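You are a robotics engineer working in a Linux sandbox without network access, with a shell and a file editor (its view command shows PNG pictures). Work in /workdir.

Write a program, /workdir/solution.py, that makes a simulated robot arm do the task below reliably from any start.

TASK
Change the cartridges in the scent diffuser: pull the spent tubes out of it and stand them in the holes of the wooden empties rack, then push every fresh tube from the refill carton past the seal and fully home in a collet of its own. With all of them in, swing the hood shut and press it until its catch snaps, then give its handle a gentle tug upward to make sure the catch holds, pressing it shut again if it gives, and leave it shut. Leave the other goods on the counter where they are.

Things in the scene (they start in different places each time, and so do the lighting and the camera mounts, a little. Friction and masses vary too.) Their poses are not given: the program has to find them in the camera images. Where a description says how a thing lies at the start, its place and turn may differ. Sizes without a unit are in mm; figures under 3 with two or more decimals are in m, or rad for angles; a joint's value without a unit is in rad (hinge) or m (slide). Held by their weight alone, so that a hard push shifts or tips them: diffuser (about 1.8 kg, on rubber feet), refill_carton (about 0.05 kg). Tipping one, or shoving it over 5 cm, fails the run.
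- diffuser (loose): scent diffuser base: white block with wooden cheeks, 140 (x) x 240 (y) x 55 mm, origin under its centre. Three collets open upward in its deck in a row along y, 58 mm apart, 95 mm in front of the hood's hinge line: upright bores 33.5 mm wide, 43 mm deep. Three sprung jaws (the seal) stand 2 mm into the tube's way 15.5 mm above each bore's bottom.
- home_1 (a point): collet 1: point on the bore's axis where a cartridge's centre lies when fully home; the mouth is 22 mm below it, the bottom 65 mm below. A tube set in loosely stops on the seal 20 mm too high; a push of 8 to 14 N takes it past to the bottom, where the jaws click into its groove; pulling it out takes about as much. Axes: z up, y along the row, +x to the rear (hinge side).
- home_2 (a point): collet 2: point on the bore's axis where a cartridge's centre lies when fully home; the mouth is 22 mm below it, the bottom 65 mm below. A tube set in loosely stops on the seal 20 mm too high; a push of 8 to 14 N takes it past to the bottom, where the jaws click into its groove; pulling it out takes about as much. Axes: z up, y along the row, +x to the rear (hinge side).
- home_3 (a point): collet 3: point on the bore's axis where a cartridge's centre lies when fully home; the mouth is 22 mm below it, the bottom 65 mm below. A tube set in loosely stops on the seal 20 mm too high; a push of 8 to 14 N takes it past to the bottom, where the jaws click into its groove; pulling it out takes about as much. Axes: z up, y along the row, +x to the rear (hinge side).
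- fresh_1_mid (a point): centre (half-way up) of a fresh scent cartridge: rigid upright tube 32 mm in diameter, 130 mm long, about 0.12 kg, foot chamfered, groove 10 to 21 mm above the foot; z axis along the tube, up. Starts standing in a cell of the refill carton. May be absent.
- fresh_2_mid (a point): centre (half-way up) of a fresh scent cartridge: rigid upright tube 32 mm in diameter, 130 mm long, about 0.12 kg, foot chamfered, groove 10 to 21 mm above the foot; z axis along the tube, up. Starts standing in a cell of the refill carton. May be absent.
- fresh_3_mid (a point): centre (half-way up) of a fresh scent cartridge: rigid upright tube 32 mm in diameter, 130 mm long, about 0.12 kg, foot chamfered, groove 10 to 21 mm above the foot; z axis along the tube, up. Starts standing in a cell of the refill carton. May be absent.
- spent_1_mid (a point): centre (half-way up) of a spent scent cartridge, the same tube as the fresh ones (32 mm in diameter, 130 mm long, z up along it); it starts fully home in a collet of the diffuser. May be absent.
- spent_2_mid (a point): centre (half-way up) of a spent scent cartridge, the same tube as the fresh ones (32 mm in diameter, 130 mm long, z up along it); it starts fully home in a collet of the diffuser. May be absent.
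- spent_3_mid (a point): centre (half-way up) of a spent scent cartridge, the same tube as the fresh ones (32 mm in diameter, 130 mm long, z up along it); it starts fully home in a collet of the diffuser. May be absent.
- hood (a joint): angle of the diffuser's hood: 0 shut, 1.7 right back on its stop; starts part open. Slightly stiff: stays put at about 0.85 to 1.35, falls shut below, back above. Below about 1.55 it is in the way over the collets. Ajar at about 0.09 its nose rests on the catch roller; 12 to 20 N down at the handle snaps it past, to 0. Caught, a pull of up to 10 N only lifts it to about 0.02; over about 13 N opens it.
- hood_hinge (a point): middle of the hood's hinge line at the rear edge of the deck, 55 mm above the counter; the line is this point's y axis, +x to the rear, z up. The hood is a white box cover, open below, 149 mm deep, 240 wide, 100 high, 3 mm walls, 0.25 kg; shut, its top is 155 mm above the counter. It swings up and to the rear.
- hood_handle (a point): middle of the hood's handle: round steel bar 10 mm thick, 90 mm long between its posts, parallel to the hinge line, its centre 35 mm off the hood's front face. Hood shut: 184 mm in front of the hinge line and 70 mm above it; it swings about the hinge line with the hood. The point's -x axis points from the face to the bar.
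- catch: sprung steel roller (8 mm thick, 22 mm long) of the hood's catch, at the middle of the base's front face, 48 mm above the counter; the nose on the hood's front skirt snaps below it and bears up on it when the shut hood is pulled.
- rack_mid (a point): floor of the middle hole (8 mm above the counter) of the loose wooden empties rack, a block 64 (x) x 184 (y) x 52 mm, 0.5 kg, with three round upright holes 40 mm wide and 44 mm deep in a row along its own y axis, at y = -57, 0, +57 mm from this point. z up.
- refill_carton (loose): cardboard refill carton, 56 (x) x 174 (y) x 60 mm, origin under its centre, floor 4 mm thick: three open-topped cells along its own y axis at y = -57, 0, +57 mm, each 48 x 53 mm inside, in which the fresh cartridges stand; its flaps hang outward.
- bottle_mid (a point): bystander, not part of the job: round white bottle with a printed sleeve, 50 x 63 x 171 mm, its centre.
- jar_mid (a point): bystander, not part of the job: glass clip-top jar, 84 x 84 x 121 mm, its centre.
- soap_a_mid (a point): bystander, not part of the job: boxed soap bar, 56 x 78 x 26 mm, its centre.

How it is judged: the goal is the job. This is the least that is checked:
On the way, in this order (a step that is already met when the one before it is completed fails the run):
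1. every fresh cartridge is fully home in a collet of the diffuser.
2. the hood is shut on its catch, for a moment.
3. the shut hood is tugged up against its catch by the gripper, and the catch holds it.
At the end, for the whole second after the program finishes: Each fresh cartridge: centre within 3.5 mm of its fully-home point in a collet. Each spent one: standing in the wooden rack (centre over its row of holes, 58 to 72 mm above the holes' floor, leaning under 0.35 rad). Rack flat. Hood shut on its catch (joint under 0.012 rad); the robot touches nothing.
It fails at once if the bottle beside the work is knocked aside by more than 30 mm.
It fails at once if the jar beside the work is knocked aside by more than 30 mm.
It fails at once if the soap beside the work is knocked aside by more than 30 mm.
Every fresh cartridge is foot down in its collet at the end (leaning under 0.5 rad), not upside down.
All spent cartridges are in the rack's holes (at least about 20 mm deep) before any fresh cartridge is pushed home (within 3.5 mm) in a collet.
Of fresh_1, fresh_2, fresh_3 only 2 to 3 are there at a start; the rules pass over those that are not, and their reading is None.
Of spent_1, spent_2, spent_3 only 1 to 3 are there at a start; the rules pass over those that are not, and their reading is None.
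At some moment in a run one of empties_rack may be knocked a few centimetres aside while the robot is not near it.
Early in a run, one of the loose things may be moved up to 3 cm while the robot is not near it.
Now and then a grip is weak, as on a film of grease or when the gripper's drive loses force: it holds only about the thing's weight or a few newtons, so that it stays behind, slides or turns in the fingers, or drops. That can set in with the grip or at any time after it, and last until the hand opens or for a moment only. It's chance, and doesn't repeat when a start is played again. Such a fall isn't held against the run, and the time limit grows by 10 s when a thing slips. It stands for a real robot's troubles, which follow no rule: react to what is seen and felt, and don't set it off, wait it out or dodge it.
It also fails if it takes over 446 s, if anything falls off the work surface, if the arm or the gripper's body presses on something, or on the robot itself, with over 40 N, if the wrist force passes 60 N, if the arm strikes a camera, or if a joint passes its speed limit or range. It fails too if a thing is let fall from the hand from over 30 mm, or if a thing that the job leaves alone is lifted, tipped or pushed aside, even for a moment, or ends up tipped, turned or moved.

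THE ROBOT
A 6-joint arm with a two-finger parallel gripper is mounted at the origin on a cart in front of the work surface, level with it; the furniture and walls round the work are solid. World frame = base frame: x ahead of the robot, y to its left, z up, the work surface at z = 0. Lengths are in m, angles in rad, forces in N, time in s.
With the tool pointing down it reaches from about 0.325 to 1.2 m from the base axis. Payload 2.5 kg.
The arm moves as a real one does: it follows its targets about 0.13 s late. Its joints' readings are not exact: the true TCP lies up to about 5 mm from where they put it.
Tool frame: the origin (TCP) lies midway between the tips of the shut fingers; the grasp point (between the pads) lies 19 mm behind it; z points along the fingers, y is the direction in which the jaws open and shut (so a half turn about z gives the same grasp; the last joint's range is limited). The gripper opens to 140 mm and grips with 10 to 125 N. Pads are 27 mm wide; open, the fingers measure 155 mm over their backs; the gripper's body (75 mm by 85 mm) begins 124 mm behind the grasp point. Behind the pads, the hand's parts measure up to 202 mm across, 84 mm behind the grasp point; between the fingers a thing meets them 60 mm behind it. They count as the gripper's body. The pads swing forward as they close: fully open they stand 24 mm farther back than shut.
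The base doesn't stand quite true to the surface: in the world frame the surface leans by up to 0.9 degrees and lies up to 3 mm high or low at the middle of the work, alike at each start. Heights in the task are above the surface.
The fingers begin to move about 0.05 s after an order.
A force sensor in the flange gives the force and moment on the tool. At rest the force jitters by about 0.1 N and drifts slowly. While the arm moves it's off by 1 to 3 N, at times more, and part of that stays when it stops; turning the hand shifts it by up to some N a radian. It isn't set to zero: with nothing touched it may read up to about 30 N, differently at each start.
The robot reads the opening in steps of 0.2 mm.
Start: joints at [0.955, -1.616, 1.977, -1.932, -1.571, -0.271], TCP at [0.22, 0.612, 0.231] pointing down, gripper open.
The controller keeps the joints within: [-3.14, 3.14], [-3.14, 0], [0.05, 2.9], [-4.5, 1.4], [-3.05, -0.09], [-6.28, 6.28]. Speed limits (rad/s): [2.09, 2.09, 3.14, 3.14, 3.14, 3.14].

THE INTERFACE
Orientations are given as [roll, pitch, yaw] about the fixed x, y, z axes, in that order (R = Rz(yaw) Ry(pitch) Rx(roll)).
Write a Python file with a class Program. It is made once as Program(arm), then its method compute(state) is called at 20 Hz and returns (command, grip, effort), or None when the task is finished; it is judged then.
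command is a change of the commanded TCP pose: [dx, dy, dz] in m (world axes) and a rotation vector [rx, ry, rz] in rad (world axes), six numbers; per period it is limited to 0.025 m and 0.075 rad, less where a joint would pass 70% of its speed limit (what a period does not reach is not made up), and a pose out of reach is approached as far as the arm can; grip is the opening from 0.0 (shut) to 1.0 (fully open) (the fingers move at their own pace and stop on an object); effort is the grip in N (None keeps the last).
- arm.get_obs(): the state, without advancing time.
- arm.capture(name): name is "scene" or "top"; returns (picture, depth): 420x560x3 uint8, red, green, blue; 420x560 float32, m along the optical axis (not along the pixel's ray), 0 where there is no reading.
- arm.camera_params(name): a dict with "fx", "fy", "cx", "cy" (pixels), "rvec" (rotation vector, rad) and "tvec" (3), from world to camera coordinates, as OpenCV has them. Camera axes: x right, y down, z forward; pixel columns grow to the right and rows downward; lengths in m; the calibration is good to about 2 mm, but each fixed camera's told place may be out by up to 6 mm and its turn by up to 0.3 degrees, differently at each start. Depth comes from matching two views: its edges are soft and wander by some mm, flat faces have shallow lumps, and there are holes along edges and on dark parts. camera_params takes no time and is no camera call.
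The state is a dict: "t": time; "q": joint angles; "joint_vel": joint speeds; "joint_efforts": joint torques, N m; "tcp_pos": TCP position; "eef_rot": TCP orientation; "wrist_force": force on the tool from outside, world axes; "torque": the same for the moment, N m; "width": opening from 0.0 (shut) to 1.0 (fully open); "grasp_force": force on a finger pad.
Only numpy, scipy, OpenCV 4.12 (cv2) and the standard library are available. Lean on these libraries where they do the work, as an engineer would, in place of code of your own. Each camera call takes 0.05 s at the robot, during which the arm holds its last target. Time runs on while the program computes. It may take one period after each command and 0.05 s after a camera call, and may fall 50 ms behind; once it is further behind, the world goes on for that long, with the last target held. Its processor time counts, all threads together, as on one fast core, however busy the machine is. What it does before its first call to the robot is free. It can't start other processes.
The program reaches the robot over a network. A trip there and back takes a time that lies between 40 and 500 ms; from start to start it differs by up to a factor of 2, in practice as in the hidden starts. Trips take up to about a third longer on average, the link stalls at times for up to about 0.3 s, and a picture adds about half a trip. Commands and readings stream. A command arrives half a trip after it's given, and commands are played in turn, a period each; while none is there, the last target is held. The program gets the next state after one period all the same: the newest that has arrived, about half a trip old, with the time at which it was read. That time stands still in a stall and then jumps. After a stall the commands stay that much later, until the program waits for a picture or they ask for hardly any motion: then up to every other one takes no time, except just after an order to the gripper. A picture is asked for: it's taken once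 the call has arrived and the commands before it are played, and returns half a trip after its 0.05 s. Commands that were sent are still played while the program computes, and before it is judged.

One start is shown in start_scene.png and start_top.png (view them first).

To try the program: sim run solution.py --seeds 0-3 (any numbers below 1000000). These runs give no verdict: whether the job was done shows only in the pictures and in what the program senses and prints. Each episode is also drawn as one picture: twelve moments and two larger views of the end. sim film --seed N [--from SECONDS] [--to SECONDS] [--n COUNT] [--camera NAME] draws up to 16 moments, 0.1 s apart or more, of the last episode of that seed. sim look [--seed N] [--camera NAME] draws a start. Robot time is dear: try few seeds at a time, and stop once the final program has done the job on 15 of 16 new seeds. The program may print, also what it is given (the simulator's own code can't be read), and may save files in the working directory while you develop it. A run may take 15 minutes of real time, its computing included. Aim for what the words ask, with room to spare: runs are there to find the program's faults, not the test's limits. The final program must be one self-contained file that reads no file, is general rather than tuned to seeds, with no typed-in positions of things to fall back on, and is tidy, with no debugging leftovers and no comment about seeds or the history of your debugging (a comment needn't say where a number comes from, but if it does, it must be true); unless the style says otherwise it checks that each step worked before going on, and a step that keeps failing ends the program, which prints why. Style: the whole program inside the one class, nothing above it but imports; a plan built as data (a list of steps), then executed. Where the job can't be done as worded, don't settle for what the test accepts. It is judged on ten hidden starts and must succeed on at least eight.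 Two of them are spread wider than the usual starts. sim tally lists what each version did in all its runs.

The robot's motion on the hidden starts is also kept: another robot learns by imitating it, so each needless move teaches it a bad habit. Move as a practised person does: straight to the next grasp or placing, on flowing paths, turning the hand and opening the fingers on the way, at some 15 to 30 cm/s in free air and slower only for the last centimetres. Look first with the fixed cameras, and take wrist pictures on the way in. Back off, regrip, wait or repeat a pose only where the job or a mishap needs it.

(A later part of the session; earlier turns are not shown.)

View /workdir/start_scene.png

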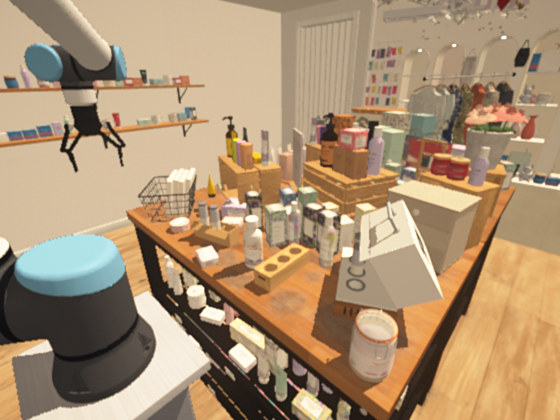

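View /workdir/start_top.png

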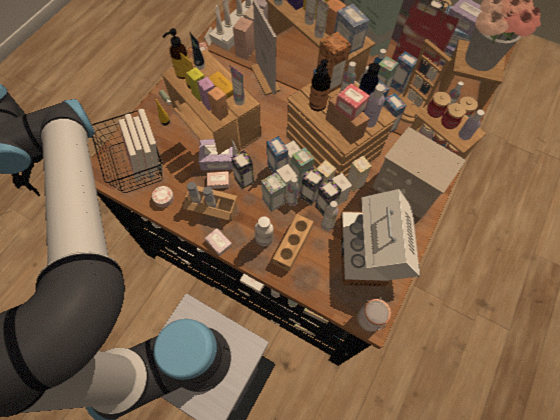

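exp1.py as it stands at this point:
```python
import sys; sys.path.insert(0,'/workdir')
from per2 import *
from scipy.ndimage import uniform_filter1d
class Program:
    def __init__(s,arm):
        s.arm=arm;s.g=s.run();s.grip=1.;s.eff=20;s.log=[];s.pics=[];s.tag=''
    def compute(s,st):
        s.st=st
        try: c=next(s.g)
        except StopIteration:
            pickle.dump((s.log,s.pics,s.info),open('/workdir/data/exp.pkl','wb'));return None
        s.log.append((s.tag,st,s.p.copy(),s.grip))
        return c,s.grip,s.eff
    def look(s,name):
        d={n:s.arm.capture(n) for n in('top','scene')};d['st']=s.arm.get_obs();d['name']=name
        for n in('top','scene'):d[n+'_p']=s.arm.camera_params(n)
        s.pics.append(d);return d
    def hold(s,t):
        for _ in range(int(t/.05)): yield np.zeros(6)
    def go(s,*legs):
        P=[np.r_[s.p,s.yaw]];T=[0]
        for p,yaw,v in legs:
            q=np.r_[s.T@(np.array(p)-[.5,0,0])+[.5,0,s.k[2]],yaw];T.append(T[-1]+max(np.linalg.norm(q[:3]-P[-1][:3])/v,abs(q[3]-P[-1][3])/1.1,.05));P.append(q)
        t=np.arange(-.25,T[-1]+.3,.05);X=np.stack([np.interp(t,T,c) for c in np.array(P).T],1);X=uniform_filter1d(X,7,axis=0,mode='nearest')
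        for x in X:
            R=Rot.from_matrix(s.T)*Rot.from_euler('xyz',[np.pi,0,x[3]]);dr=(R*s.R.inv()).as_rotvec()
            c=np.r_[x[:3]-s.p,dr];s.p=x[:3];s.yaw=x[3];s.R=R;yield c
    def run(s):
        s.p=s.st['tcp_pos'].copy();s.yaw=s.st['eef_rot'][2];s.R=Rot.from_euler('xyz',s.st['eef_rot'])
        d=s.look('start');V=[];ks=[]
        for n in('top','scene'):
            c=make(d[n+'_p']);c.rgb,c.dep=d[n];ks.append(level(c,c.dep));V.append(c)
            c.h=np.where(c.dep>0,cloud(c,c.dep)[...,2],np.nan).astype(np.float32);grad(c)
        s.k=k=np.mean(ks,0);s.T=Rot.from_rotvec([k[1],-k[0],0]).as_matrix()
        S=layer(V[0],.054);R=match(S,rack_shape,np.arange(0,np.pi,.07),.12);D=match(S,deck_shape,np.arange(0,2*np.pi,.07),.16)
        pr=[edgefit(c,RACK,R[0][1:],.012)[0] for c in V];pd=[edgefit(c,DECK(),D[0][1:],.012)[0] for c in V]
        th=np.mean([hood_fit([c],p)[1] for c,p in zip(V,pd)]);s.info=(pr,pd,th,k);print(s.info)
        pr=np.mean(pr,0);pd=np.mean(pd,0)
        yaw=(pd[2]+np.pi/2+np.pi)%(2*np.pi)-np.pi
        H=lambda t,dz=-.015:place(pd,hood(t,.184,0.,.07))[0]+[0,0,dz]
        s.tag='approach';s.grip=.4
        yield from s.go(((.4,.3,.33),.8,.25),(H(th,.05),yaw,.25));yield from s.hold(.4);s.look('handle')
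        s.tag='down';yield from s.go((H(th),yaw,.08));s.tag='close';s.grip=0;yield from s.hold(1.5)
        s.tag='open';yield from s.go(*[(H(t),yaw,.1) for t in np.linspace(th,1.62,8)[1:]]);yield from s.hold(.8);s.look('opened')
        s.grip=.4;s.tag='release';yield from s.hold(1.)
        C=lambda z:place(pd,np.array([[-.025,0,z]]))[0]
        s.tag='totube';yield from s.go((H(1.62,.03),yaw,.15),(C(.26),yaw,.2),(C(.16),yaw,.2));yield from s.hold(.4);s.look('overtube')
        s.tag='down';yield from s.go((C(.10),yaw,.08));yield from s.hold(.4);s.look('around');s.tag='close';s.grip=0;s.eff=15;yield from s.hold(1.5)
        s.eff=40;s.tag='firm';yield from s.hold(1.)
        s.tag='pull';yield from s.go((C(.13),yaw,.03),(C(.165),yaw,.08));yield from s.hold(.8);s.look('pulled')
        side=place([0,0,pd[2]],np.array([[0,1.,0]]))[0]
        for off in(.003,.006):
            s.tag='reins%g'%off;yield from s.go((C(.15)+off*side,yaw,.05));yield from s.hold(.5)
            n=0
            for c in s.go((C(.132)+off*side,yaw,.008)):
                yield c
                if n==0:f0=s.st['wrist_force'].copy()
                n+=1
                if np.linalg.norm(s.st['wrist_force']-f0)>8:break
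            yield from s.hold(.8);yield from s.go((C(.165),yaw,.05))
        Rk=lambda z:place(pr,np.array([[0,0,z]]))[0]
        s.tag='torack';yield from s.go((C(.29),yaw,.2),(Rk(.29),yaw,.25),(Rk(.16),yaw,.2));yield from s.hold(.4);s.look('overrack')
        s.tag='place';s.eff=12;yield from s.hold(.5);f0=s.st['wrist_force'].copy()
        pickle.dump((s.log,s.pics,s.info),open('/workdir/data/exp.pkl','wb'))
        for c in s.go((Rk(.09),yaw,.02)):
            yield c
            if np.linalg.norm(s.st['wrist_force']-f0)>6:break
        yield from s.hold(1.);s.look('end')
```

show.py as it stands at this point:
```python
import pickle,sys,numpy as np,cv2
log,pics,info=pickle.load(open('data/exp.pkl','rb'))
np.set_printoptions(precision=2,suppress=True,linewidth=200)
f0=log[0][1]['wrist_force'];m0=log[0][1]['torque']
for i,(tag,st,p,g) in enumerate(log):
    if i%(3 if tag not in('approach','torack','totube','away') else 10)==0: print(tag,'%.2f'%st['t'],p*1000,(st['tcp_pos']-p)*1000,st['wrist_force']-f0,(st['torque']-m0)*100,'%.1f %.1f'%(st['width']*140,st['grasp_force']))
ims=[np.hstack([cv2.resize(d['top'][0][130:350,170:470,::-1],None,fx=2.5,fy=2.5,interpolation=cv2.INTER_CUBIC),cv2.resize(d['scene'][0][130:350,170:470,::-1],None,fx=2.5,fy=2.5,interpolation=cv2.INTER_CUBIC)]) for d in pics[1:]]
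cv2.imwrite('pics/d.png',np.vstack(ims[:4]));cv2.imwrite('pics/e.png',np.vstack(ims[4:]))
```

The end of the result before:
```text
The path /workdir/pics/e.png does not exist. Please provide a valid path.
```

```bash
cd /workdir; python3 - <<'E'
s=open('exp1.py').read()
s=s.replace("s.tag=''\n","s.tag='';s.f=open('/workdir/data/exp.pkl','wb')\n")
s=s.replace("pickle.dump((s.log,s.pics,s.info),open('/workdir/data/exp.pkl','wb'));return None","return None")
s=s.replace("        pickle.dump((s.log,s.pics,s.info),open('/workdir/data/exp.pkl','wb'))\n","")
s=s.replace("s.log.append((s.tag,st,s.p.copy(),s.grip))","pickle.dump((s.tag,st,s.p.copy(),s.grip),s.f);s.f.flush()")
s=s.replace("s.pics.append(d);","pickle.dump(d,s.f);s.f.flush();")
s=s.replace("s.tag='reins%g'%off;","s.eff=12;s.tag='reins%g'%off;").replace("for off in(.003,.006)","for off in(0,.003,.006)").replace("C(.15)+off","C(.156)+off").replace("C(.132)+off*side,yaw,.008","C(.13)+off*side,yaw,.006").replace(">8:break",">4:break")
open('exp1.py','w').write(s)
s=open('show.py').read()
s=s.replace("log,pics,info=pickle.load(open('data/exp.pkl','rb'))","""f=open('data/exp.pkl','rb');log=[];pics=[]
while 1:
    try:x=pickle.load(f)
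    except Exception:break
    (pics if isinstance(x,dict) else log).append(x)""")
open('show.py','w').write(s)
E
sim run exp1.py --seeds 5; python3 show.py; cp data/exp.pkl data/exp5.pkl
```

```text
seed 5: stopped at 60.11 s: the force at the wrist passed 60 N (60.11 s, 0.72 s of it while the program computed)
  peaks (forces smoothed over 0.04 s; joint_speed as a share of its limit): {'wrist_N': 61.84, 'joint_speed': 0.27}
  printed:
    ([array([0.438625, 0.32575 , 1.69875 ]), array([0.439375, 0.329875, 1.71    ])], [array([ 0.48625 , -0.23    ,  5.204375]), array([ 0.49075 , -0.227375,  5.21    ])], np.float64(1.2850000000000001), array([-0.00462186,  0.01323488, -0.00439252]))
seed 5 drawn, picture: /workdir/pics/film_15_5.png
1 run
approach 0.00 [219.71 611.76 231.22] [ 0.  0. -0.] [0. 0. 0.] [0. 0. 0.] 139.9 0.0
approach 2.51 [249.78 559.47 247.56] [-30.04  52.28 -16.33] [-0.28  0.54 -0.11] [8.78 3.42 1.26] 139.2 0.0
approach 2.98 [309.93 454.88 280.24] [-77.38 134.64 -42.14] [ 0.6  -0.02  0.58] [6.07 2.77 0.52] 55.9 0.0
approach 3.50 [370.08 350.29 312.92] [-78.83 137.75 -42.92] [ 0.23 -0.25 -0.76] [-1.58 -8.17 -0.77] 55.9 0.0
approach 4.02 [413.97 237.38 326.41] [-60.56 142.63 -22.68] [ 2.33  0.17 -0.08] [ -8.19 -10.27  -1.73] 55.9 0.0
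approach 4.50 [440.03 115.36 318.86] [-37.04 165.72   8.2 ] [1.92 0.8  0.27] [  0.44 -14.91  -2.45] 55.9 0.0
approach 4.98 [466.09  -6.66 311.31] [-36.09 170.85  10.6 ] [ 1.45  0.24 -0.05] [ -5.03 -12.25  -2.61] 55.9 0.0
approach 5.45 [ 492.15 -128.68  303.77] [-37.84 179.07  11.07] [ 2.55  0.32 -1.37] [ -5.65 -16.86  -4.83] 55.9 0.0
approach 6.00 [ 518.21 -250.7   296.22] [-35.28 166.91  10.37] [ 2.72 -0.16  0.01] [ -0.68 -13.07  -8.55] 55.9 0.0
approach 6.51 [ 530.38 -307.71  292.69] [-21.    99.87   6.3 ] [ 3.8  -0.42 -0.49] [ -2.38 -15.85  -9.  ] 55.9 0.0
down 6.93 [ 530.38 -307.71  292.69] [-2.21 10.57  0.59] [ 3.24 -0.81 -0.69] [-18.68 -20.2  -10.34] 55.9 0.0
down 8.65 [ 530.38 -307.7   292.12] [ 0.01 -0.03  0.57] [ 2.83 -0.25 -0.11] [ -6.8  -16.28  -6.86] 55.9 0.0
down 8.81 [ 530.36 -307.63  286.98] [ 0.03 -0.07  5.71] [ 2.86 -0.32 -0.08] [ -7.31 -16.27  -7.48] 55.9 0.0
down 8.93 [ 530.31 -307.49  276.7 ] [ 0.08 -0.21 15.99] [ 2.75 -0.49 -0.15] [ -7.42 -16.25  -7.3 ] 55.9 0.0
down 9.11 [ 530.25 -307.33  264.7 ] [ 0.12 -0.39 27.98] [ 2.86 -0.2  -0.13] [ -7.01 -15.48  -7.45] 55.9 0.0
down 9.25 [ 530.2  -307.18  252.7 ] [ 0.22 -0.55 39.67] [ 2.88 -0.33  0.45] [ -5.4  -15.39  -7.81] 55.9 0.0
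down 9.41 [ 530.14 -307.02  240.7 ] [ 0.3  -0.68 47.72] [ 3.06 -0.34  0.33] [ -5.81 -17.18  -8.07] 55.9 0.0
down 9.56 [ 530.1 -306.9  231.7] [ 0.26 -0.66 48.3 ] [ 3.06 -0.46  0.44] [ -5.67 -14.37  -9.06] 55.9 0.0
down 9.71 [ 530.08 -306.85  227.84] [ 0.25 -0.62 42.  ] [ 3.7  -0.13  0.87] [ -5.2  -15.6   -9.43] 55.9 0.0
down 9.86 [ 530.08 -306.85  227.7 ] [ 0.18 -0.44 30.31] [ 3.26 -0.44  0.85] [ -5.65 -14.15  -8.34] 55.9 0.0
close 10.01 [ 530.08 -306.85  227.7 ] [ 0.13 -0.26 18.33] [ 3.23 -0.51  0.56] [ -6.77 -17.75  -7.94] 55.9 0.0
close 10.16 [ 530.08 -306.85  227.7 ] [ 0.   -0.08  7.82] [ 3.19 -0.24 -0.13] [ -5.59 -18.97  -9.32] 55.9 0.0
close 10.31 [ 530.08 -306.85  227.7 ] [-0.05  0.03  1.71] [ 3.37 -0.52  0.06] [ -8.03 -18.15  -9.38] 55.9 0.0
close 10.44 [ 530.08 -306.85  227.7 ] [-0.04  0.04  0.15] [ 3.12 -0.18  0.39] [ -5.81 -15.71  -8.29] 55.2 0.0
close 10.57 [ 530.08 -306.85  227.7 ] [-0.01  0.01  0.  ] [ 3.13 -0.05  0.56] [ -3.75 -17.16  -9.07] 25.4 0.0
close 10.76 [ 530.08 -306.85  227.7 ] [ 0.08 -0.14  0.17] [ 3.11 -0.85  2.03] [-21.82 -13.1   -0.78] 8.4 21.4
close 10.85 [ 530.08 -306.85  227.7 ] [ 0.09 -0.13  0.15] [ 3.11 -0.62  1.87] [-21.52 -12.32  -0.89] 8.4 21.4
close 11.05 [ 530.08 -306.85  227.7 ] [ 0.09 -0.11  0.17] [ 3.07 -0.77  1.87] [-22.3  -12.83  -0.46] 8.4 21.4
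close 11.20 [ 530.08 -306.85  227.7 ] [ 0.08 -0.14  0.17] [ 3.04 -0.6   1.68] [-21.5  -12.45  -1.25] 8.4 21.4
close 11.35 [ 530.08 -306.85  227.7 ] [ 0.08 -0.13  0.15] [ 3.04 -0.71  1.86] [-22.19 -13.08   0.21] 8.4 21.4
open 11.49 [ 530.08 -306.85  227.7 ] [ 0.08 -0.12  0.15] [ 2.93 -0.67  1.72] [-21.76 -13.1    0.29] 8.4 21.4
open 11.66 [ 532.1  -310.59  227.17] [-1.93  3.61  0.69] [ 2.98 -0.86  1.82] [-22.82 -12.79  -0.14] 8.4 21.4
open 11.81 [ 537.12 -319.89  225.48] [-6.97 12.93  2.37] [ 2.95 -0.9   1.51] [-22.15 -13.68   0.09] 8.4 21.4
open 11.96 [ 544.09 -332.79  222.41] [-13.94  25.8    5.44] [ 3.04 -0.71  1.62] [-22.83 -12.66  -0.54] 8.4 21.4
open 12.10 [ 550.93 -345.44  218.24] [-20.72  38.31   9.59] [ 2.63 -0.27  2.13] [-13.31  -0.19   0.58] 8.4 21.5
open 12.22 [ 556.8  -356.3   213.81] [-25.46  47.06  13.79] [2.19 0.   2.87] [-12.41  27.01  -1.5 ] 8.4 21.5
open 12.40 [ 559.81 -361.87  211.27] [-23.62  43.67  14.83] [ 1.31 -0.47  4.35] [ 7.8  58.03  0.69] 8.4 21.6
open 12.53 [ 560.24 -362.67  210.88] [-18.78  34.67  12.93] [ 1.17 -1.1   1.35] [13.16 52.8   2.67] 8.4 21.5
open 12.69 [ 560.24 -362.67  210.88] [-11.21  20.64   8.7 ] [1.26 0.   0.92] [21.46 49.11  1.09] 8.4 21.5
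open 12.85 [ 560.24 -362.67  210.88] [-5.47 10.03  4.64] [ 2.5  -1.07  2.82] [-15.02  17.56   0.33] 8.4 21.7
open 12.97 [ 560.24 -362.67  210.88] [-2.11  3.78  1.78] [ 2.08 -0.33  0.95] [20.57 22.54 -0.53] 8.4 21.5
open 13.12 [ 560.24 -362.67  210.88] [-0.4   0.62  0.2 ] [ 2.08 -0.24  0.32] [18.97 18.49  1.02] 8.4 21.5
open 13.31 [ 560.24 -362.67  210.88] [-0.09  0.08 -0.06] [ 1.96 -0.3   0.31] [24.92 27.03  1.94] 8.4 21.5
release 13.44 [ 560.24 -362.67  210.88] [-0.08  0.07 -0.07] [ 1.95 -0.34  0.37] [25.13 27.54  2.37] 8.4 21.5
release 15.09 [ 560.24 -362.67  210.88] [-0.06  0.08 -0.08] [2.04 0.01 0.21] [32.21 19.91  1.26] 8.4 21.5
release 15.26 [ 560.24 -362.67  210.88] [-0.06  0.09 -0.07] [ 2.01 -0.06  0.24] [32.24 18.47  1.34] 8.4 21.5
release 15.40 [ 560.24 -362.67  210.88] [-0.07  0.08 -0.08] [ 2.15 -0.07  0.26] [31.66 18.84  0.97] 8.4 21.5
release 15.55 [ 560.24 -362.67  210.88] [ 0.02 -0.02  0.01] [ 2.94 -0.48 -0.09] [ -8.2  -15.71  -7.31] 30.7 0.0
release 15.71 [ 560.24 -362.67  210.88] [ 0.01  0.01 -0.02] [ 2.84 -0.5  -0.18] [ -8.04 -16.77  -6.7 ] 55.9 0.0
release 15.82 [ 560.24 -362.67  210.88] [ 0.01 -0.01 -0.01] [ 2.87 -0.61 -0.04] [ -7.85 -16.17  -7.09] 55.9 0.0
totube 16.03 [ 560.24 -362.67  210.88] [ 0.    0.   -0.03] [ 2.91 -0.34 -0.2 ] [ -7.06 -15.44  -6.95] 55.9 0.0
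totube 16.52 [ 553.65 -350.65  252.43] [  6.59 -12.03 -41.55] [ 2.91 -0.54 -0.13] [ -7.95 -17.21  -7.84] 55.9 0.0
totube 17.02 [ 508.23 -266.47  254.03] [ 51.24 -94.89 -16.61] [ 3.16 -1.3   0.95] [-22.69 -22.99  -6.88] 55.9 0.0
totube 17.56 [ 477.66 -209.63  217.  ] [ 44.1  -81.71  37.64] [ 2.99 -1.46  0.85] [-13.09 -18.96  -5.51] 55.9 0.0
totube 18.06 [ 477.36 -208.79  152.96] [ 4.57 -8.53 87.93] [2.93 0.   1.5 ] [ 0.61 -9.26 -5.71] 55.9 0.0
totube 18.57 [ 477.36 -208.79  152.96] [-0.02 -0.04  8.06] [ 3.69 -0.2  -0.46] [ -5.97 -14.68  -8.73] 55.9 0.0
down 20.21 [ 477.36 -208.79  152.96] [ 0.01 -0.01  0.01] [ 3.16 -0.65  0.6 ] [ -7.19 -15.38  -7.36] 55.9 0.0
down 20.32 [ 477.35 -208.74  149.54] [ 0.01 -0.05  3.41] [ 3.36 -0.64  0.48] [ -7.55 -15.28  -8.21] 55.9 0.0
down 20.52 [ 477.31 -208.63  140.97] [ 0.07 -0.16 12.  ] [ 3.25 -0.38  0.45] [ -7.02 -15.94  -7.13] 55.9 0.0
down 20.67 [ 477.25 -208.47  128.97] [ 0.11 -0.33 23.98] [ 3.02 -0.65  0.39] [ -7.   -15.22  -7.31] 55.9 0.0
down 20.81 [ 477.2  -208.31  116.97] [ 0.18 -0.49 35.88] [ 2.99 -0.67  0.62] [ -7.31 -15.34  -7.09] 55.9 0.0
down 20.94 [ 477.14 -208.15  104.97] [ 0.3  -0.68 46.23] [ 3.33 -0.68  1.16] [ -7.55 -15.34  -6.8 ] 55.9 0.0
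down 21.07 [ 477.1  -208.04   96.4 ] [ 0.34 -0.74 49.46] [ 3.65 -1.06  0.44] [ -9.53 -21.59  -8.79] 55.9 0.0
down 21.18 [ 477.08 -207.99   92.97] [ 0.29 -0.69 47.86] [ 3.65 -0.8   1.87] [ -7.28 -16.84  -8.52] 55.9 0.0
down 21.40 [ 477.08 -207.99   92.97] [ 0.2  -0.45 31.27] [3.66 0.14 0.65] [ -5.2  -16.16  -8.9 ] 55.9 0.0
down 21.54 [ 477.08 -207.99   92.97] [ 0.14 -0.31 19.99] [ 2.88 -0.48  0.19] [ -6.03 -16.23  -7.95] 55.9 0.0
down 21.71 [ 477.08 -207.99   92.97] [ 0.02 -0.08  8.02] [ 2.79 -0.35 -0.22] [ -5.92 -16.28  -8.05] 55.9 0.0
close 23.27 [ 477.08 -207.99   92.97] [-0.   -0.   -0.02] [ 3.29 -0.51  0.19] [ -5.63 -16.28  -8.64] 55.9 0.0
close 23.43 [ 477.08 -207.99   92.97] [ 0. -0. -0.] [ 3.22 -0.35  0.29] [ -6.32 -17.61  -8.71] 55.9 0.0
close 23.57 [ 477.08 -207.99   92.97] [ 0.02 -0.01  0.01] [ 3.35 -0.31  0.55] [ -6.39 -17.    -8.62] 55.9 0.0
close 23.68 [ 477.08 -207.99   92.97] [-0.   -0.02 -0.  ] [ 3.26 -0.46  0.29] [ -6.15 -15.93  -8.01] 55.9 0.0
close 23.87 [ 477.08 -207.99   92.97] [ 0.07 -0.03  0.07] [2.42 0.58 2.47] [37.93 11.36 -7.14] 31.2 16.9
close 23.98 [ 477.08 -207.99   92.97] [ 0.06 -0.01  0.07] [2.6  0.52 2.35] [29.8   5.32 -8.52] 31.2 16.8
close 24.17 [ 477.08 -207.99   92.97] [0.04 0.   0.06] [2.61 0.53 2.48] [29.85  6.53 -7.43] 31.2 16.8
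close 24.32 [ 477.08 -207.99   92.97] [ 0.05 -0.01  0.07] [2.74 0.51 2.42] [30.01  5.82 -8.53] 31.2 16.8
close 24.48 [ 477.08 -207.99   92.97] [ 0.06 -0.03  0.08] [2.62 0.27 2.31] [30.29  4.27 -7.54] 31.2 16.8
close 24.62 [ 477.08 -207.99   92.97] [ 0.04 -0.01  0.06] [2.59 0.36 2.34] [29.53  6.3  -7.9 ] 31.2 16.8
firm 24.76 [ 477.08 -207.99   92.97] [ 0.06 -0.03  0.08] [2.5  0.42 2.38] [29.9   6.85 -7.94] 31.2 16.8
firm 24.90 [ 477.08 -207.99   92.97] [ 0.05 -0.01  0.07] [2.74 0.34 2.57] [30.55  5.5  -8.12] 31.2 16.8
firm 25.04 [ 477.08 -207.99   92.97] [ 0.05 -0.01  0.06] [2.44 0.36 2.44] [29.2   5.87 -7.77] 31.2 16.8
firm 25.23 [ 477.08 -207.99   92.97] [ 0.11 -0.06  0.15] [2.14 0.94 4.19] [57.9  28.97 -7.34] 30.5 39.7
firm 25.38 [ 477.08 -207.99   92.97] [ 0.13 -0.06  0.17] [2.25 0.95 4.27] [51.39 24.68 -7.85] 30.5 39.7
firm 25.52 [ 477.08 -207.99   92.97] [ 0.11 -0.06  0.17] [2.14 0.87 4.13] [51.56 24.89 -7.61] 30.5 39.7
firm 25.66 [ 477.08 -207.99   92.97] [ 0.12 -0.05  0.16] [2.04 0.97 4.41] [52.18 24.36 -7.31] 30.5 39.7
pull 25.82 [ 477.08 -207.99   92.97] [ 0.11 -0.06  0.16] [2.14 0.74 4.41] [51.46 24.6  -7.97] 30.5 39.7
pull 25.95 [ 477.09 -208.01   94.26] [ 0.1  -0.05 -1.12] [2.05 0.73 4.24] [51.47 23.99 -7.19] 30.5 39.7
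pull 26.05 [ 477.11 -208.05   97.47] [ 0.09  0.   -4.33] [2.09 0.8  4.17] [51.8  24.91 -7.56] 30.5 39.7
pull 26.23 [ 477.13 -208.11  101.97] [ 0.07  0.05 -8.83] [2.15 0.77 4.38] [51.84 25.3  -7.47] 30.5 39.7
pull 26.42 [ 477.15 -208.17  106.47] [  0.02   0.15 -13.3 ] [2.71 0.42 1.95] [30.24  7.28 -8.22] 30.5 39.6
pull 26.55 [ 477.17 -208.23  110.97] [ -0.2    0.34 -17.19] [ 3.38 -0.19 -1.37] [  0.38 -16.65  -9.43] 30.5 39.4
pull 26.72 [ 477.19 -208.29  115.47] [ -0.51   0.62 -18.99] [ 3.08 -0.51 -7.83] [-10.72 -22.65  -8.  ] 30.5 39.5
pull 26.85 [ 477.21 -208.35  120.32] [ -0.38   0.53 -20.74] [ 3.21 -0.13 -3.79] [ -8.9  -21.84  -8.14] 30.5 39.8
pull 27.02 [ 477.25 -208.46  128.04] [ -0.3    0.47 -23.32] [ 3.61 -0.44 -3.56] [-10.21 -23.2   -8.4 ] 30.5 39.8
pull 27.14 [ 477.3  -208.6   138.97] [ -0.14   0.4  -30.53] [2.64 0.47 0.88] [46.27 13.49 -9.25] 30.5 40.2
pull 27.30 [ 477.35 -208.75  150.11] [ -0.25   0.57 -37.03] [ 2.52 -0.22 -1.58] [ -8.2  -15.05  -6.88] 30.5 40.1
pull 27.45 [ 477.38 -208.83  156.54] [ -0.28   0.61 -39.96] [ 3.29 -0.31 -2.  ] [ -8.5  -18.64  -8.23] 30.5 40.1
pull 27.62 [ 477.39 -208.85  157.96] [ -0.29   0.59 -35.25] [ 2.85 -1.08 -1.95] [ -9.18 -17.06  -6.26] 30.5 40.1
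pull 27.77 [ 477.39 -208.85  157.96] [ -0.25   0.45 -26.46] [ 3.06 -0.6  -1.85] [ -9.17 -19.68  -7.77] 30.5 40.1
pull 27.93 [ 477.39 -208.85  157.96] [ -0.12   0.25 -14.59] [ 3.34  0.31 -1.55] [ -6.49 -17.99  -8.61] 30.5 40.1
pull 28.06 [ 477.39 -208.85  157.96] [-0.02  0.08 -6.18] [ 2.35 -0.35 -1.01] [ -8.7  -18.21  -7.8 ] 30.5 40.1
pull 28.19 [ 477.39 -208.85  157.96] [ 0.02  0.   -1.48] [ 2.66 -0.11 -1.53] [ -7.82 -18.58  -6.89] 30.5 40.1
pull 28.35 [ 477.39 -208.85  157.96] [-0.02  0.01 -0.21] [ 3.25 -0.4  -2.04] [ -8.63 -20.5   -8.17] 30.5 40.1
reins0 28.51 [ 477.39 -208.85  157.96] [-0.07  0.06 -0.13] [ 3.1  -0.56 -1.82] [ -7.83 -18.91  -8.64] 30.5 40.1
reins0 30.12 [ 477.38 -208.85  157.61] [-0.07  0.08  0.23] [ 3.03 -0.42 -2.05] [ -8.   -18.54  -7.78] 30.5 40.1
reins0 30.27 [ 477.37 -208.81  154.54] [-0.06  0.02  3.31] [ 3.09 -0.43 -1.68] [ -9.52 -19.81  -6.98] 30.5 40.1
reins0 30.40 [ 477.35 -208.76  150.68] [-0.04 -0.03  7.16] [ 3.2  -0.39 -2.08] [ -9.11 -19.46  -8.65] 30.5 40.1
reins0 30.57 [ 477.34 -208.73  148.96] [-0.04 -0.04  8.86] [ 3.26 -0.32 -1.85] [ -7.66 -18.67  -7.84] 30.5 40.1
reins0 30.73 [ 477.34 -208.73  148.96] [-0.04 -0.04  8.65] [ 3.18 -0.37 -1.85] [ -6.66 -19.06  -7.87] 30.5 40.1
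reins0 30.88 [ 477.34 -208.73  148.96] [-0.01 -0.06  7.16] [ 3.22 -0.55 -1.32] [ -9.   -18.52  -7.36] 30.5 40.1
reins0 31.02 [ 477.34 -208.73  148.96] [-0.03  0.02  3.72] [ 3.61 -0.43 -0.84] [ -4.69 -16.69  -8.84] 30.5 40.1
reins0 31.12 [ 477.34 -208.73  148.96] [-0.08  0.08  1.48] [ 2.6  -0.45 -1.09] [ -7.5  -14.5   -6.81] 30.5 40.1
reins0 31.31 [ 477.34 -208.73  148.96] [-0.11  0.1  -0.05] [ 2.89 -0.51 -0.7 ] [ -6.72 -12.43  -6.99] 30.5 40.1
reins0 31.43 [ 477.34 -208.73  148.71] [-0.09  0.08  0.14] [ 2.76 -0.49 -0.59] [ -6.42 -13.05  -8.  ] 30.5 40.1
reins0 31.62 [ 477.34 -208.72  148.06] [-0.07  0.06  0.77] [ 2.9  -0.56 -0.78] [ -6.54 -13.04  -6.65] 30.5 40.1
reins0 31.78 [ 477.34 -208.71  147.16] [-0.07  0.05  1.68] [ 2.59 -0.58 -0.83] [ -6.57 -13.71  -7.77] 30.5 40.1
reins0 31.90 [ 477.33 -208.7   146.27] [-0.06  0.02  2.57] [ 2.9  -0.56 -0.77] [ -7.77 -13.2   -7.1 ] 30.5 40.1
reins0 32.08 [ 477.33 -208.69  145.37] [-0.08  0.03  3.25] [ 2.69 -0.74 -0.82] [ -7.64 -12.74  -7.54] 30.5 40.1
reins0 32.23 [ 477.32 -208.67  144.47] [-0.05  0.02  3.74] [ 2.96 -0.36 -0.54] [ -6.21 -13.98  -7.54] 30.5 40.1
reins0 32.34 [ 477.32 -208.66  143.57] [-0.05  0.    4.01] [ 3.17 -0.67 -0.68] [ -8.42 -14.18  -6.01] 30.5 40.1
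reins0 32.52 [ 477.31 -208.65  142.67] [-0.06  0.02  3.88] [ 2.73 -0.67 -0.5 ] [ -6.8  -13.15  -6.19] 30.5 40.1
reins0 32.68 [ 477.31 -208.64  141.77] [-0.06  0.03  3.78] [ 2.87 -0.57 -0.71] [ -7.1  -14.82  -6.97] 30.5 40.1
reins0 32.83 [ 477.31 -208.63  140.87] [-0.07  0.03  3.82] [ 2.95 -0.88 -1.21] [ -7.71 -14.74  -6.84] 30.5 40.1
reins0 32.98 [ 477.3  -208.61  139.97] [-0.07  0.02  3.83] [ 3.01 -0.57 -1.02] [ -6.94 -16.47  -7.21] 30.5 40.1
reins0 33.12 [ 477.3  -208.6   139.07] [-0.05  0.    3.92] [ 3.2  -0.5  -1.13] [ -7.14 -16.66  -8.97] 30.5 40.1
reins0 33.27 [ 477.29 -208.59  138.17] [-0.06  0.03  3.92] [ 3.68 -0.52 -0.96] [ -7.65 -19.12  -8.25] 30.5 40.1
reins0 33.43 [ 477.29 -208.58  137.27] [-0.04  0.01  3.89] [ 3.14 -0.6  -0.94] [ -6.55 -17.09  -8.66] 30.5 40.1
reins0 33.59 [ 477.29 -208.57  136.37] [-0.05  0.02  3.83] [ 3.22 -0.49 -1.14] [ -7.82 -16.36  -6.45] 30.5 40.1
reins0 33.72 [ 477.28 -208.55  135.47] [-0.06  0.03  3.98] [ 3.23 -0.83 -0.98] [ -8.36 -15.94  -6.41] 30.5 40.1
reins0 33.88 [ 477.28 -208.54  134.57] [-0.06  0.03  3.87] [ 3.24 -0.73 -1.11] [ -7.54 -17.21  -8.1 ] 30.5 40.1
reins0 33.94 [ 477.27 -208.53  133.67] [-0.06  0.02  4.42] [ 3.37 -0.63 -0.64] [ -7.01 -16.35  -8.75] 30.5 40.1
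reins0 34.18 [ 477.27 -208.52  132.77] [-0.07  0.02  3.87] [ 3.48 -0.33 -0.57] [ -5.97 -16.03  -8.78] 30.5 40.1
reins0 34.29 [ 477.26 -208.51  131.87] [-0.07  0.03  4.14] [ 3.28 -0.21 -0.83] [ -3.84 -16.24  -9.38] 30.5 40.1
reins0 34.48 [ 477.26 -208.49  130.97] [-0.07 -0.    4.24] [ 3.31 -0.38 -0.92] [ -6.2  -16.8   -7.49] 30.5 40.1
< truncated lines 140-149 >
...-0.06  0.01  3.54] [ 2.85 -0.23 -0.86] [ -5.05 -15.25  -7.91] 30.5 40.1
reins0 36.13 [ 477.22 -208.39  122.97] [-0.07  0.04  2.39] [ 3.42  0.01 -1.1 ] [ -3.81 -17.65 -10.32] 30.5 40.1
reins0 36.27 [ 477.22 -208.39  122.97] [-0.08  0.05  1.57] [ 3.28  0.1  -1.02] [ -3.8  -17.62 -10.68] 30.5 40.1
reins0 36.44 [ 477.22 -208.39  122.97] [-0.09  0.07  0.6 ] [ 3.16 -0.08 -0.77] [ -4.24 -15.8   -9.17] 30.5 40.1
reins0 36.56 [ 477.22 -208.39  122.97] [-0.09  0.08  0.12] [ 3.39 -0.59 -1.02] [ -7.74 -17.37  -8.21] 30.5 40.1
reins0 36.73 [ 477.22 -208.39  122.97] [-0.09  0.08 -0.09] [ 3.21 -0.32 -1.07] [ -6.54 -17.96  -8.36] 30.5 40.1
reins0 36.85 [ 477.22 -208.39  122.97] [-0.09  0.09 -0.11] [ 3.37 -0.62 -1.04] [ -6.9  -17.87  -7.63] 30.5 40.1
reins0 37.03 [ 477.22 -208.39  122.97] [-0.1   0.08 -0.13] [ 3.12 -0.48 -0.81] [ -6.66 -17.06  -9.07] 30.5 40.1
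reins0 37.12 [ 477.23 -208.42  125.11] [-0.11  0.13 -2.28] [ 3.21 -0.42 -1.2 ] [ -6.97 -17.92  -8.63] 30.5 40.1
reins0 37.19 [ 477.26 -208.49  130.47] [-0.11  0.17 -7.61] [ 3.28 -0.5  -1.06] [ -6.81 -17.01  -8.51] 30.5 40.1
reins0 37.49 [ 477.29 -208.59  137.97] [ -0.16   0.28 -15.12] [ 3.23 -0.57 -1.19] [ -6.65 -17.    -7.77] 30.5 40.1
reins0 37.62 [ 477.33 -208.69  145.47] [ -0.2    0.38 -22.63] [ 3.29 -0.55 -1.06] [ -7.68 -16.53  -8.45] 30.5 40.1
reins0 37.71 [ 477.36 -208.78  152.61] [ -0.22   0.48 -29.76] [ 3.36 -0.46 -0.88] [ -7.   -15.93  -8.85] 30.5 40.1
reins0 37.93 [ 477.38 -208.84  156.89] [ -0.29   0.54 -32.5 ] [ 3.3  -0.33 -1.49] [ -7.07 -18.27  -8.71] 30.5 40.1
reins0 38.08 [ 477.39 -208.85  157.96] [ -0.27   0.5  -29.42] [ 3.2   0.06 -2.3 ] [ -7.96 -18.92  -8.19] 30.5 40.1
reins0.003 38.15 [ 477.39 -208.85  157.96] [ -0.25   0.46 -26.18] [ 2.77 -0.58 -1.79] [ -7.68 -18.13  -8.49] 30.5 40.1
reins0.003 38.38 [ 477.68 -208.68  156.95] [ -0.44   0.09 -13.7 ] [ 3.06 -0.89 -1.88] [-10.51 -16.54  -6.15] 30.5 40.1
reins0.003 38.50 [ 478.71 -208.06  153.36] [-1.43 -0.63 -4.37] [ 3.39 -0.86 -1.61] [ -9.35 -19.05  -7.14] 30.5 40.1
reins0.003 38.67 [ 479.73 -207.46  149.85] [-2.39 -1.32  5.52] [ 2.62 -0.57 -1.47] [ -9.36 -16.68  -7.3 ] 30.5 40.1
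reins0.003 38.77 [ 479.98 -207.31  148.97] [-2.64 -1.49  8.07] [ 3.14 -0.75 -1.65] [ -9.14 -18.06  -7.7 ] 30.5 40.1
reins0.003 38.96 [ 479.98 -207.31  148.97] [-2.48 -1.4   8.42] [ 2.91 -0.39 -1.64] [ -8.04 -16.81  -8.69] 30.5 40.1
reins0.003 39.12 [ 479.98 -207.31  148.97] [-1.78 -0.97  5.86] [ 2.96 -0.95 -0.39] [ -8.76 -14.5   -6.55] 30.5 40.1
reins0.003 39.26 [ 479.98 -207.31  148.97] [-0.86 -0.39  2.59] [ 3.27 -0.74 -0.81] [ -5.68 -15.08  -6.76] 30.5 40.1
reins0.003 39.42 [ 479.98 -207.31  148.97] [-0.25  0.04  0.24] [ 2.71 -0.75 -1.28] [ -7.16 -14.83  -7.63] 30.5 40.1
reins0.003 39.56 [ 479.98 -207.31  148.93] [-0.12  0.08 -0.06] [ 2.75 -0.44 -0.9 ] [ -7.14 -13.9   -7.74] 30.5 40.1
reins0.003 39.73 [ 479.98 -207.3   148.54] [-0.09  0.07  0.29] [ 2.78 -0.46 -0.89] [ -6.69 -12.6   -6.59] 30.5 40.1
reins0.003 39.86 [ 479.98 -207.29  147.77] [-0.07  0.07  1.07] [ 2.63 -0.53 -0.94] [ -8.02 -14.12  -7.17] 30.5 40.1
reins0.003 40.00 [ 479.97 -207.28  146.87] [-0.08  0.06  1.97] [ 2.7  -0.32 -0.9 ] [ -6.16 -13.    -6.82] 30.5 40.1
reins0.003 40.17 [ 479.97 -207.27  145.97] [-0.07  0.04  2.85] [ 2.71 -0.42 -0.97] [ -6.91 -13.36  -7.62] 30.5 40.1
reins0.003 40.33 [ 479.97 -207.26  145.07] [-0.06  0.02  3.49] [ 2.83 -0.47 -0.86] [ -6.3  -12.99  -7.31] 30.5 40.1
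reins0.003 40.40 [ 479.96 -207.25  144.17] [-0.05  0.02  4.12] [ 2.55 -0.84 -0.57] [ -6.41 -11.67  -7.04] 30.5 40.1
reins0.003 40.63 [ 479.96 -207.23  143.27] [-0.06  0.03  3.72] [ 3.   -0.46 -0.87] [ -6.45 -14.32  -7.55] 30.5 40.1
reins0.003 40.78 [ 479.95 -207.22  142.37] [-0.06  0.02  3.74] [ 2.94 -0.73 -0.62] [ -7.69 -13.68  -7.31] 30.5 40.1
reins0.003 40.92 [ 479.95 -207.21  141.47] [-0.06  0.03  3.86] [ 2.47 -0.57 -0.3 ] [ -5.99 -11.36  -6.86] 30.5 40.1
reins0.003 41.08 [ 479.94 -207.2   140.57] [-0.06  0.02  3.89] [ 2.78 -0.59 -0.35] [ -5.6  -12.53  -7.11] 30.5 40.1
reins0.003 41.24 [ 479.94 -207.19  139.67] [-0.07  0.02  3.78] [ 3.19 -0.5  -0.52] [ -5.49 -16.33  -9.44] 30.5 40.1
reins0.003 41.33 [ 479.94 -207.17  138.77] [-0.06  0.03  4.12] [ 3.2  -0.4  -0.51] [ -5.56 -16.93  -7.74] 30.5 40.1
reins0.003 41.51 [ 479.93 -207.16  137.87] [-0.08  0.02  3.97] [ 3.36 -0.56 -0.61] [ -5.83 -14.81  -8.3 ] 30.5 40.1
reins0.003 41.60 [ 479.93 -207.15  136.97] [-0.07  0.02  4.33] [ 3.23 -0.47 -1.02] [ -5.19 -16.8   -8.28] 30.5 40.1
reins0.003 41.83 [ 479.92 -207.14  136.07] [-0.08  0.03  3.98] [ 3.1  -0.43 -0.73] [ -6.53 -14.72  -7.03] 30.5 40.1
reins0.003 41.98 [ 479.92 -207.13  135.17] [-0.07  0.02  4.03] [ 2.78 -0.09 -0.73] [ -5.6  -13.8   -8.87] 30.5 40.1
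reins0.003 42.10 [ 479.92 -207.11  134.27] [-0.09  0.03  4.16] [ 2.78 -0.39 -0.75] [ -6.19 -13.08  -6.2 ] 30.5 40.1
reins0.003 42.27 [ 479.91 -207.1   133.37] [-0.06  0.02  4.04] [ 2.97 -0.54 -1.01] [ -6.25 -13.21  -7.64] 30.5 40.1
reins0.003 42.42 [ 479.91 -207.09  132.47] [-0.07  0.02  4.08] [ 2.8  -0.75 -0.89] [ -9.2  -13.7   -6.79] 30.5 40.1
reins0.003 42.58 [ 479.9  -207.08  131.57] [-0.08  0.03  3.97] [ 2.53 -0.59 -0.98] [ -6.75 -11.99  -6.82] 30.5 40.1
reins0.003 42.73 [ 479.9  -207.07  130.67] [-0.08  0.03  3.97] [ 2.43 -0.41 -0.74] [ -5.67 -11.01  -5.45] 30.5 40.1
reins0.003 42.89 [ 479.9  -207.05  129.77] [-0.07  0.01  3.96] [ 2.29 -0.63 -0.43] [-15.44   6.13  -6.77] 30.5 40.1
reins0.003 43.03 [ 479.89 -207.04  128.87] [-0.07 -0.12  4.1 ] [ 1.2  -1.14  2.22] [-32.93  62.46  -5.77] 30.5 40.3
reins0.003 43.16 [ 479.89 -207.04  128.87] [-0.05 -0.25  3.49] [-0.7  -1.46  4.55] [-44.4  125.21  -5.11] 30.5 40.6
reins0.003 43.33 [ 479.89 -207.04  128.87] [ 0.13 -0.5   2.88] [-3.78  0.86 16.13] [ 61.47 269.63   0.72] 30.5 41.6
reins0.003 43.47 [ 479.89 -207.04  128.87] [ 0.25 -0.6   2.34] [-5.06  1.6  19.64] [ 88.71 317.47  -0.46] 30.5 41.8
reins0.003 43.55 [ 479.89 -207.04  128.87] [-0.23 -0.26  1.16] [-1.52 -2.39 -0.13] [-110.16  174.8    -6.85] 30.5 40.1
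reins0.003 43.78 [ 479.89 -207.04  128.87] [-0.37 -0.16 -0.05] [-1.75 -2.83  0.77] [-111.75  172.82   -3.79] 30.5 40.2
reins0.003 43.92 [ 479.89 -207.04  128.87] [-0.38 -0.14 -0.12] [-1.78 -2.91  0.84] [-111.49  174.43   -3.63] 30.5 40.2
reins0.003 44.08 [ 479.8  -207.11  129.94] [-0.29 -0.1  -1.18] [-1.68 -2.83  0.77] [-109.75  175.6    -3.61] 30.5 40.2
reins0.003 44.24 [ 479.43 -207.37  134.2 ] [ 0.09  0.17 -5.44] [-1.68 -3.    0.89] [-109.36  176.29   -3.53] 30.5 40.2
reins0.003 44.37 [ 478.82 -207.82  141.3 ] [  0.69   0.61 -12.55] [-1.68 -3.03  0.86] [-110.38  176.4    -3.48] 30.5 40.2
reins0.003 44.52 [ 478.18 -208.28  148.76] [  1.33   1.08 -20.01] [-1.6  -2.99  0.76] [-109.51  175.98   -3.78] 30.5 40.2
reins0.003 44.61 [ 477.65 -208.66  154.84] [  1.82   1.45 -26.03] [-0.93 -3.22 -1.  ] [-127.98  155.26   -5.11] 30.5 40.1
reins0.003 44.83 [ 477.41 -208.84  157.71] [  1.71   1.58 -25.5 ] [ 1.2  -1.6  -2.13] [-59.78  66.25  -6.81] 30.5 40.0
reins0.003 44.98 [ 477.39 -208.85  157.96] [  1.57   1.33 -19.94] [ 2.32 -0.37 -1.9 ] [ -6.38 -15.74  -7.78] 30.5 40.0
reins0.006 45.12 [ 477.39 -208.85  157.96] [  0.99   0.85 -12.64] [ 3.11 -0.62 -1.36] [ -5.76 -17.8   -7.92] 30.5 40.0
reins0.006 45.26 [ 478.42 -208.26  156.18] [-0.54 -0.13 -4.71] [ 2.72 -0.49 -1.76] [ -7.83 -18.34  -7.84] 30.5 40.0
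reins0.006 45.42 [ 480.61 -207.02  152.43] [-3.14 -1.71  3.95] [ 3.17 -0.61 -1.36] [ -7.48 -16.84  -6.42] 30.5 40.0
reins0.006 45.58 [ 482.34 -206.05  149.47] [-4.97 -2.78  8.28] [ 3.05 -0.55 -1.59] [ -8.01 -17.57  -7.64] 30.5 40.0
reins0.006 45.73 [ 482.62 -205.88  148.98] [-5.3  -2.87  8.84] [ 3.02 -0.57 -1.66] [ -9.37 -17.1   -7.06] 30.5 40.0
reins0.006 45.85 [ 482.62 -205.88  148.98] [-4.91 -2.68  8.25] [ 3.12 -0.37 -1.06] [ -8.56 -14.05  -8.4 ] 30.5 40.0
reins0.006 46.02 [ 482.62 -205.88  148.98] [-3.01 -1.62  4.97] [ 2.88 -0.66 -0.9 ] [ -8.96 -13.67  -5.59] 30.5 40.0
reins0.006 46.18 [ 482.62 -205.88  148.98] [-1.03 -0.43  1.44] [ 3.18 -0.19 -0.81] [ -4.83 -15.74  -8.65] 30.5 40.0
reins0.006 46.33 [ 482.62 -205.88  148.98] [-0.27  0.05  0.06] [ 3.03 -0.56 -0.8 ] [ -6.75 -12.81  -6.57] 30.5 40.0
reins0.006 46.48 [ 482.62 -205.88  148.94] [-0.12  0.1  -0.07] [ 2.79 -0.71 -0.79] [ -8.34 -14.33  -6.11] 30.5 40.0
reins0.006 46.62 [ 482.62 -205.88  148.55] [-0.08  0.08  0.32] [ 2.85 -0.75 -0.97] [ -8.49 -15.18  -7.45] 30.5 40.0
reins0.006 46.75 [ 482.62 -205.87  147.78] [-0.08  0.08  1.08] [ 2.83 -0.81 -1.13] [ -8.73 -13.58  -6.76] 30.5 40.0
reins0.006 46.88 [ 482.61 -205.86  146.88] [-0.09  0.06  1.97] [ 2.87 -0.64 -0.85] [ -8.73 -13.38  -5.98] 30.5 40.0
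reins0.006 47.08 [ 482.61 -205.84  145.98] [-0.08  0.06  2.83] [ 2.77 -0.81 -0.9 ] [ -9.46 -13.67  -5.39] 30.5 40.0
reins0.006 47.23 [ 482.61 -205.83  145.08] [-0.08  0.04  3.47] [ 2.89 -0.65 -0.93] [ -7.81 -13.76  -7.37] 30.5 40.0
reins0.006 47.36 [ 482.6  -205.82  144.18] [-0.08  0.02  3.91] [ 2.78 -0.4  -0.99] [ -6.05 -14.35  -7.22] 30.5 40.0
reins0.006 47.49 [ 482.6  -205.81  143.28] [-0.07  0.02  4.07] [ 2.88 -0.23 -0.53] [ -5.35 -14.52  -8.74] 30.5 40.0
reins0.006 47.64 [ 482.59 -205.8   142.38] [-0.07  0.02  4.07] [ 2.77 -0.23 -0.85] [ -3.62 -13.3   -9.39] 30.5 40.0
reins0.006 47.80 [ 482.59 -205.78  141.48] [-0.08  0.03  4.03] [ 2.93 -0.34 -0.62] [ -3.77 -13.86  -8.52] 30.5 40.0
reins0.006 47.96 [ 482.59 -205.77  140.58] [-0.06  0.    4.16] [ 2.77 -0.2  -0.73] [ -3.44 -12.33  -8.12] 30.5 40.0
reins0.006 48.13 [ 482.58 -205.76  139.68] [-0.06  0.03  4.03] [ 2.95 -0.35 -0.71] [ -5.53 -13.63  -8.32] 30.5 40.0
reins0.006 48.27 [ 482.58 -205.75  138.78] [-0.08  0.04  4.07] [ 2.82 -0.72 -0.93] [ -6.09 -14.28  -7.08] 30.5 40.0
reins0.006 48.43 [ 482.57 -205.74  137.88] [-0.08  0.03  4.02] [ 2.87 -0.69 -0.56] [ -7.6  -13.86  -7.04] 30.5 40.0
reins0.006 48.58 [ 482.57 -205.73  136.98] [-0.08  0.03  4.02] [ 2.64 -0.52 -0.44] [ -7.28 -11.68  -6.53] 30.5 40.0
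reins0.006 48.73 [ 482.56 -205.71  136.08] [-0.07  0.03  4.02] [ 2.66 -0.55 -0.71] [ -5.66 -11.55  -6.55] 30.5 40.0
reins0.006 48.88 [ 482.56 -205.7   135.18] [-0.08  0.04  4.07] [ 2.76 -0.6  -0.67] [ -5.98 -11.62  -6.03] 30.5 40.0
reins0.006 48.95 [ 482.56 -205.69  134.28] [-0.07  0.03  4.53] [ 2.51 -1.06 -1.02] [ -8.5  -10.36  -5.22] 30.5 40.0
reins0.006 49.18 [ 482.55 -205.68  133.38] [-0.07  0.02  4.03] [ 2.76 -0.57 -1.02] [ -8.82 -14.47  -5.5 ] 30.5 40.0
reins0.006 49.33 [ 482.55 -205.67  132.48] [-0.08  0.03  4.02] [ 2.52 -0.76 -0.95] [ -8.12 -13.3   -6.09] 30.5 40.0
reins0.006 49.47 [ 482.54 -205.66  131.88] [ 0.01 -0.04  3.97] [1.45 0.05 4.75] [34.97 38.89 -2.99] 30.5 40.5
reins0.006 49.62 [ 482.54 -205.66  131.88] [ 0.3  -0.3   3.57] [-2.09  2.67 15.72] [155.78 170.5   -0.33] 30.5 41.6
reins0.006 49.77 [ 482.54 -205.66  131.88] [ 0.58 -0.53  3.24] [-5.24  4.86 27.79] [277.14 304.12   5.53] 30.5 42.7
reins0.006 49.91 [ 482.54 -205.66  131.88] [ 0.86 -0.73  2.95] [-8.02  7.37 38.13] [390.31 426.23  10.38] 30.5 43.9
reins0.006 50.08 [ 482.54 -205.66  131.88] [ 1.2  -0.98  2.62] [-11.33  10.26  50.62] [532.11 575.41  15.84] 30.5 45.5
reins0.006 50.23 [ 482.54 -205.66  131.88] [ 1.27 -1.03  2.52] [-12.1   10.59  52.09] [556.04 602.77  15.17] 30.5 45.7
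reins0.006 50.38 [ 482.54 -205.66  131.88] [ 1.28 -1.05  2.55] [-12.11  10.76  52.13] [558.99 603.47  16.84] 30.5 45.8
reins0.006 50.53 [ 482.13 -205.91  133.97] [ 1.71 -0.8   0.46] [-12.09  10.68  52.37] [558.05 603.92  16.63] 30.5 45.8
reins0.006 50.63 [ 481.1  -206.55  139.18] [ 2.74 -0.17 -4.77] [-12.13  10.7   52.1 ] [558.   603.87  15.11] 30.5 45.8
reins0.006 50.83 [ 479.65 -207.45  146.49] [  4.17   0.73 -12.06] [-12.12  10.57  52.16] [558.24 604.01  16.41] 30.5 45.8
reins0.006 50.98 [ 478.32 -208.27  153.25] [  5.48   1.57 -18.8 ] [-11.62  10.08  50.17] [536.67 581.18  14.58] 30.5 45.7
reins0.006 51.08 [ 477.55 -208.75  157.12] [  6.24   1.74 -22.32] [ 1.44 -1.2  25.21] [-20.82  22.25  -2.68] 30.5 42.4
reins0.006 51.24 [ 477.39 -208.85  157.96] [  5.06   2.3  -21.94] [ 3.05 -0.62 -0.52] [ -7.94 -27.18  -7.99] 30.5 40.1
torack 51.43 [ 477.39 -208.85  157.96] [  2.91   2.   -15.56] [ 2.61  0.28 -2.3 ] [ -6.33 -17.71  -8.32] 30.5 40.0
torack 51.92 [ 477.66 -209.65  217.96] [ -0.28   0.87 -60.36] [ 2.47 -0.23 -1.59] [ -6.25 -14.97  -7.85] 30.5 40.0
torack 52.43 [ 474.89 -166.87  283.54] [  2.38 -42.14 -98.95] [ 3.46  0.12 -2.31] [-10.37 -19.46  -6.28] 30.5 40.0
torack 52.93 [466.12 -42.19 285.23] [  11.14 -155.62  -12.28] [ 2.59 -2.25 -1.26] [-33.13 -19.17  -5.13] 30.5 40.0
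torack 53.42 [457.34  82.49 286.92] [  12.27 -170.23   -2.39] [ 2.66 -1.25 -1.41] [-11.45 -17.09  -5.69] 30.5 40.0
torack 53.92 [448.57 207.17 288.62] [  12.43 -172.4    -2.44] [ 2.82 -1.6  -1.66] [-12.11 -14.09  -4.27] 30.5 40.0
torack 54.43 [440.81 316.81 277.91] [  11.22 -156.77   10.  ] [ 3.14  2.19 -1.56] [ 38.85 -11.34  -4.08] 30.5 40.0
torack 54.84 [439.86 325.34 184.77] [  7.65 -99.44 104.04] [ 2.56 -0.42 -1.04] [-10.27 -16.96  -8.14] 30.5 40.0
torack 55.42 [439.75 325.66 160.21] [ 0.74 -2.13 91.18] [ 2.29 -0.27 -0.85] [  2.05 -13.41  -9.03] 30.5 40.0
place 55.78 [439.75 325.66 160.21] [-0.01 -0.33 22.75] [ 2.96 -0.89 -2.29] [-10.08 -17.27  -6.91] 30.5 40.0
place 57.46 [439.75 325.66 160.21] [-0.12 -0.03 -0.12] [ 2.84 -1.01 -0.95] [-10.72 -15.21  -5.73] 30.5 40.0
place 57.60 [439.75 325.66 160.21] [-0.13 -0.03 -0.13] [ 2.81 -0.8  -1.02] [ -9.06 -15.05  -4.83] 30.5 40.0
place 57.73 [439.75 325.66 160.21] [-0.12 -0.04 -0.13] [ 2.95 -0.94 -0.8 ] [-10.28 -15.29  -5.23] 30.5 40.0
place 57.85 [439.75 325.66 160.21] [-0.14 -0.03 -0.15] [ 3.03 -0.86 -0.82] [-10.44 -16.14  -6.26] 30.5 40.0
place 58.02 [439.75 325.68 159.36] [-0.12 -0.03  0.73] [ 2.9  -0.92 -0.83] [-11.15 -16.31  -5.74] 30.5 40.0
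place 58.17 [439.74 325.7  157.21] [-0.1  -0.06  2.89] [ 2.87 -1.08 -0.86] [-11.23 -15.06  -5.22] 30.5 40.0
place 58.33 [439.72 325.74 154.21] [-0.08 -0.1   5.89] [ 2.8  -1.04 -0.89] [-10.24 -15.69  -5.4 ] 30.5 40.0
place 58.51 [439.71 325.78 151.21] [-0.06 -0.14  8.86] [ 2.78 -1.05 -0.98] [-10.5  -16.37  -6.21] 30.5 40.0
place 58.67 [439.69 325.82 148.21] [-0.04 -0.17 11.19] [ 2.87 -0.82 -0.93] [-10.83 -15.58  -5.61] 30.5 40.0
place 58.79 [439.68 325.86 145.21] [-0.04 -0.18 12.9 ] [ 2.5  -0.74 -1.31] [ -8.7  -15.18  -4.92] 30.5 40.0
place 58.98 [439.67 325.9  142.21] [-0.03 -0.19 13.15] [ 3.25 -1.06 -0.81] [ -9.26 -17.83  -6.86] 30.5 40.0
place 59.12 [439.65 325.94 139.21] [-0.07 -0.2  13.37] [ 2.83 -0.53 -0.67] [ -7.04 -13.25  -6.51] 30.5 40.0
place 59.28 [439.64 325.98 136.21] [-0.06 -0.2  13.03] [ 3.19 -0.39 -1.04] [ -6.81 -15.87  -7.96] 30.5 40.0
place 59.41 [439.63 326.02 133.21] [-0.06 -0.2  13.55] [ 2.76 -0.86 -0.76] [ -8.28 -14.88  -6.95] 30.5 40.0
place 59.57 [439.61 326.06 130.22] [-0.06 -0.21 13.61] [ 2.81 -0.23 -0.67] [ -5.83 -15.49  -8.18] 30.5 40.0
place 59.72 [439.6  326.1  127.22] [-0.06 -0.22 13.69] [ 2.89 -0.5  -0.66] [ -7.28 -12.99  -6.51] 30.5 40.0
place 59.85 [439.59 326.11 126.22] [ 0.71  0.12 12.95] [-2.68 -0.88 26.28] [-28.98 221.02  -5.95] 30.5 42.4
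```

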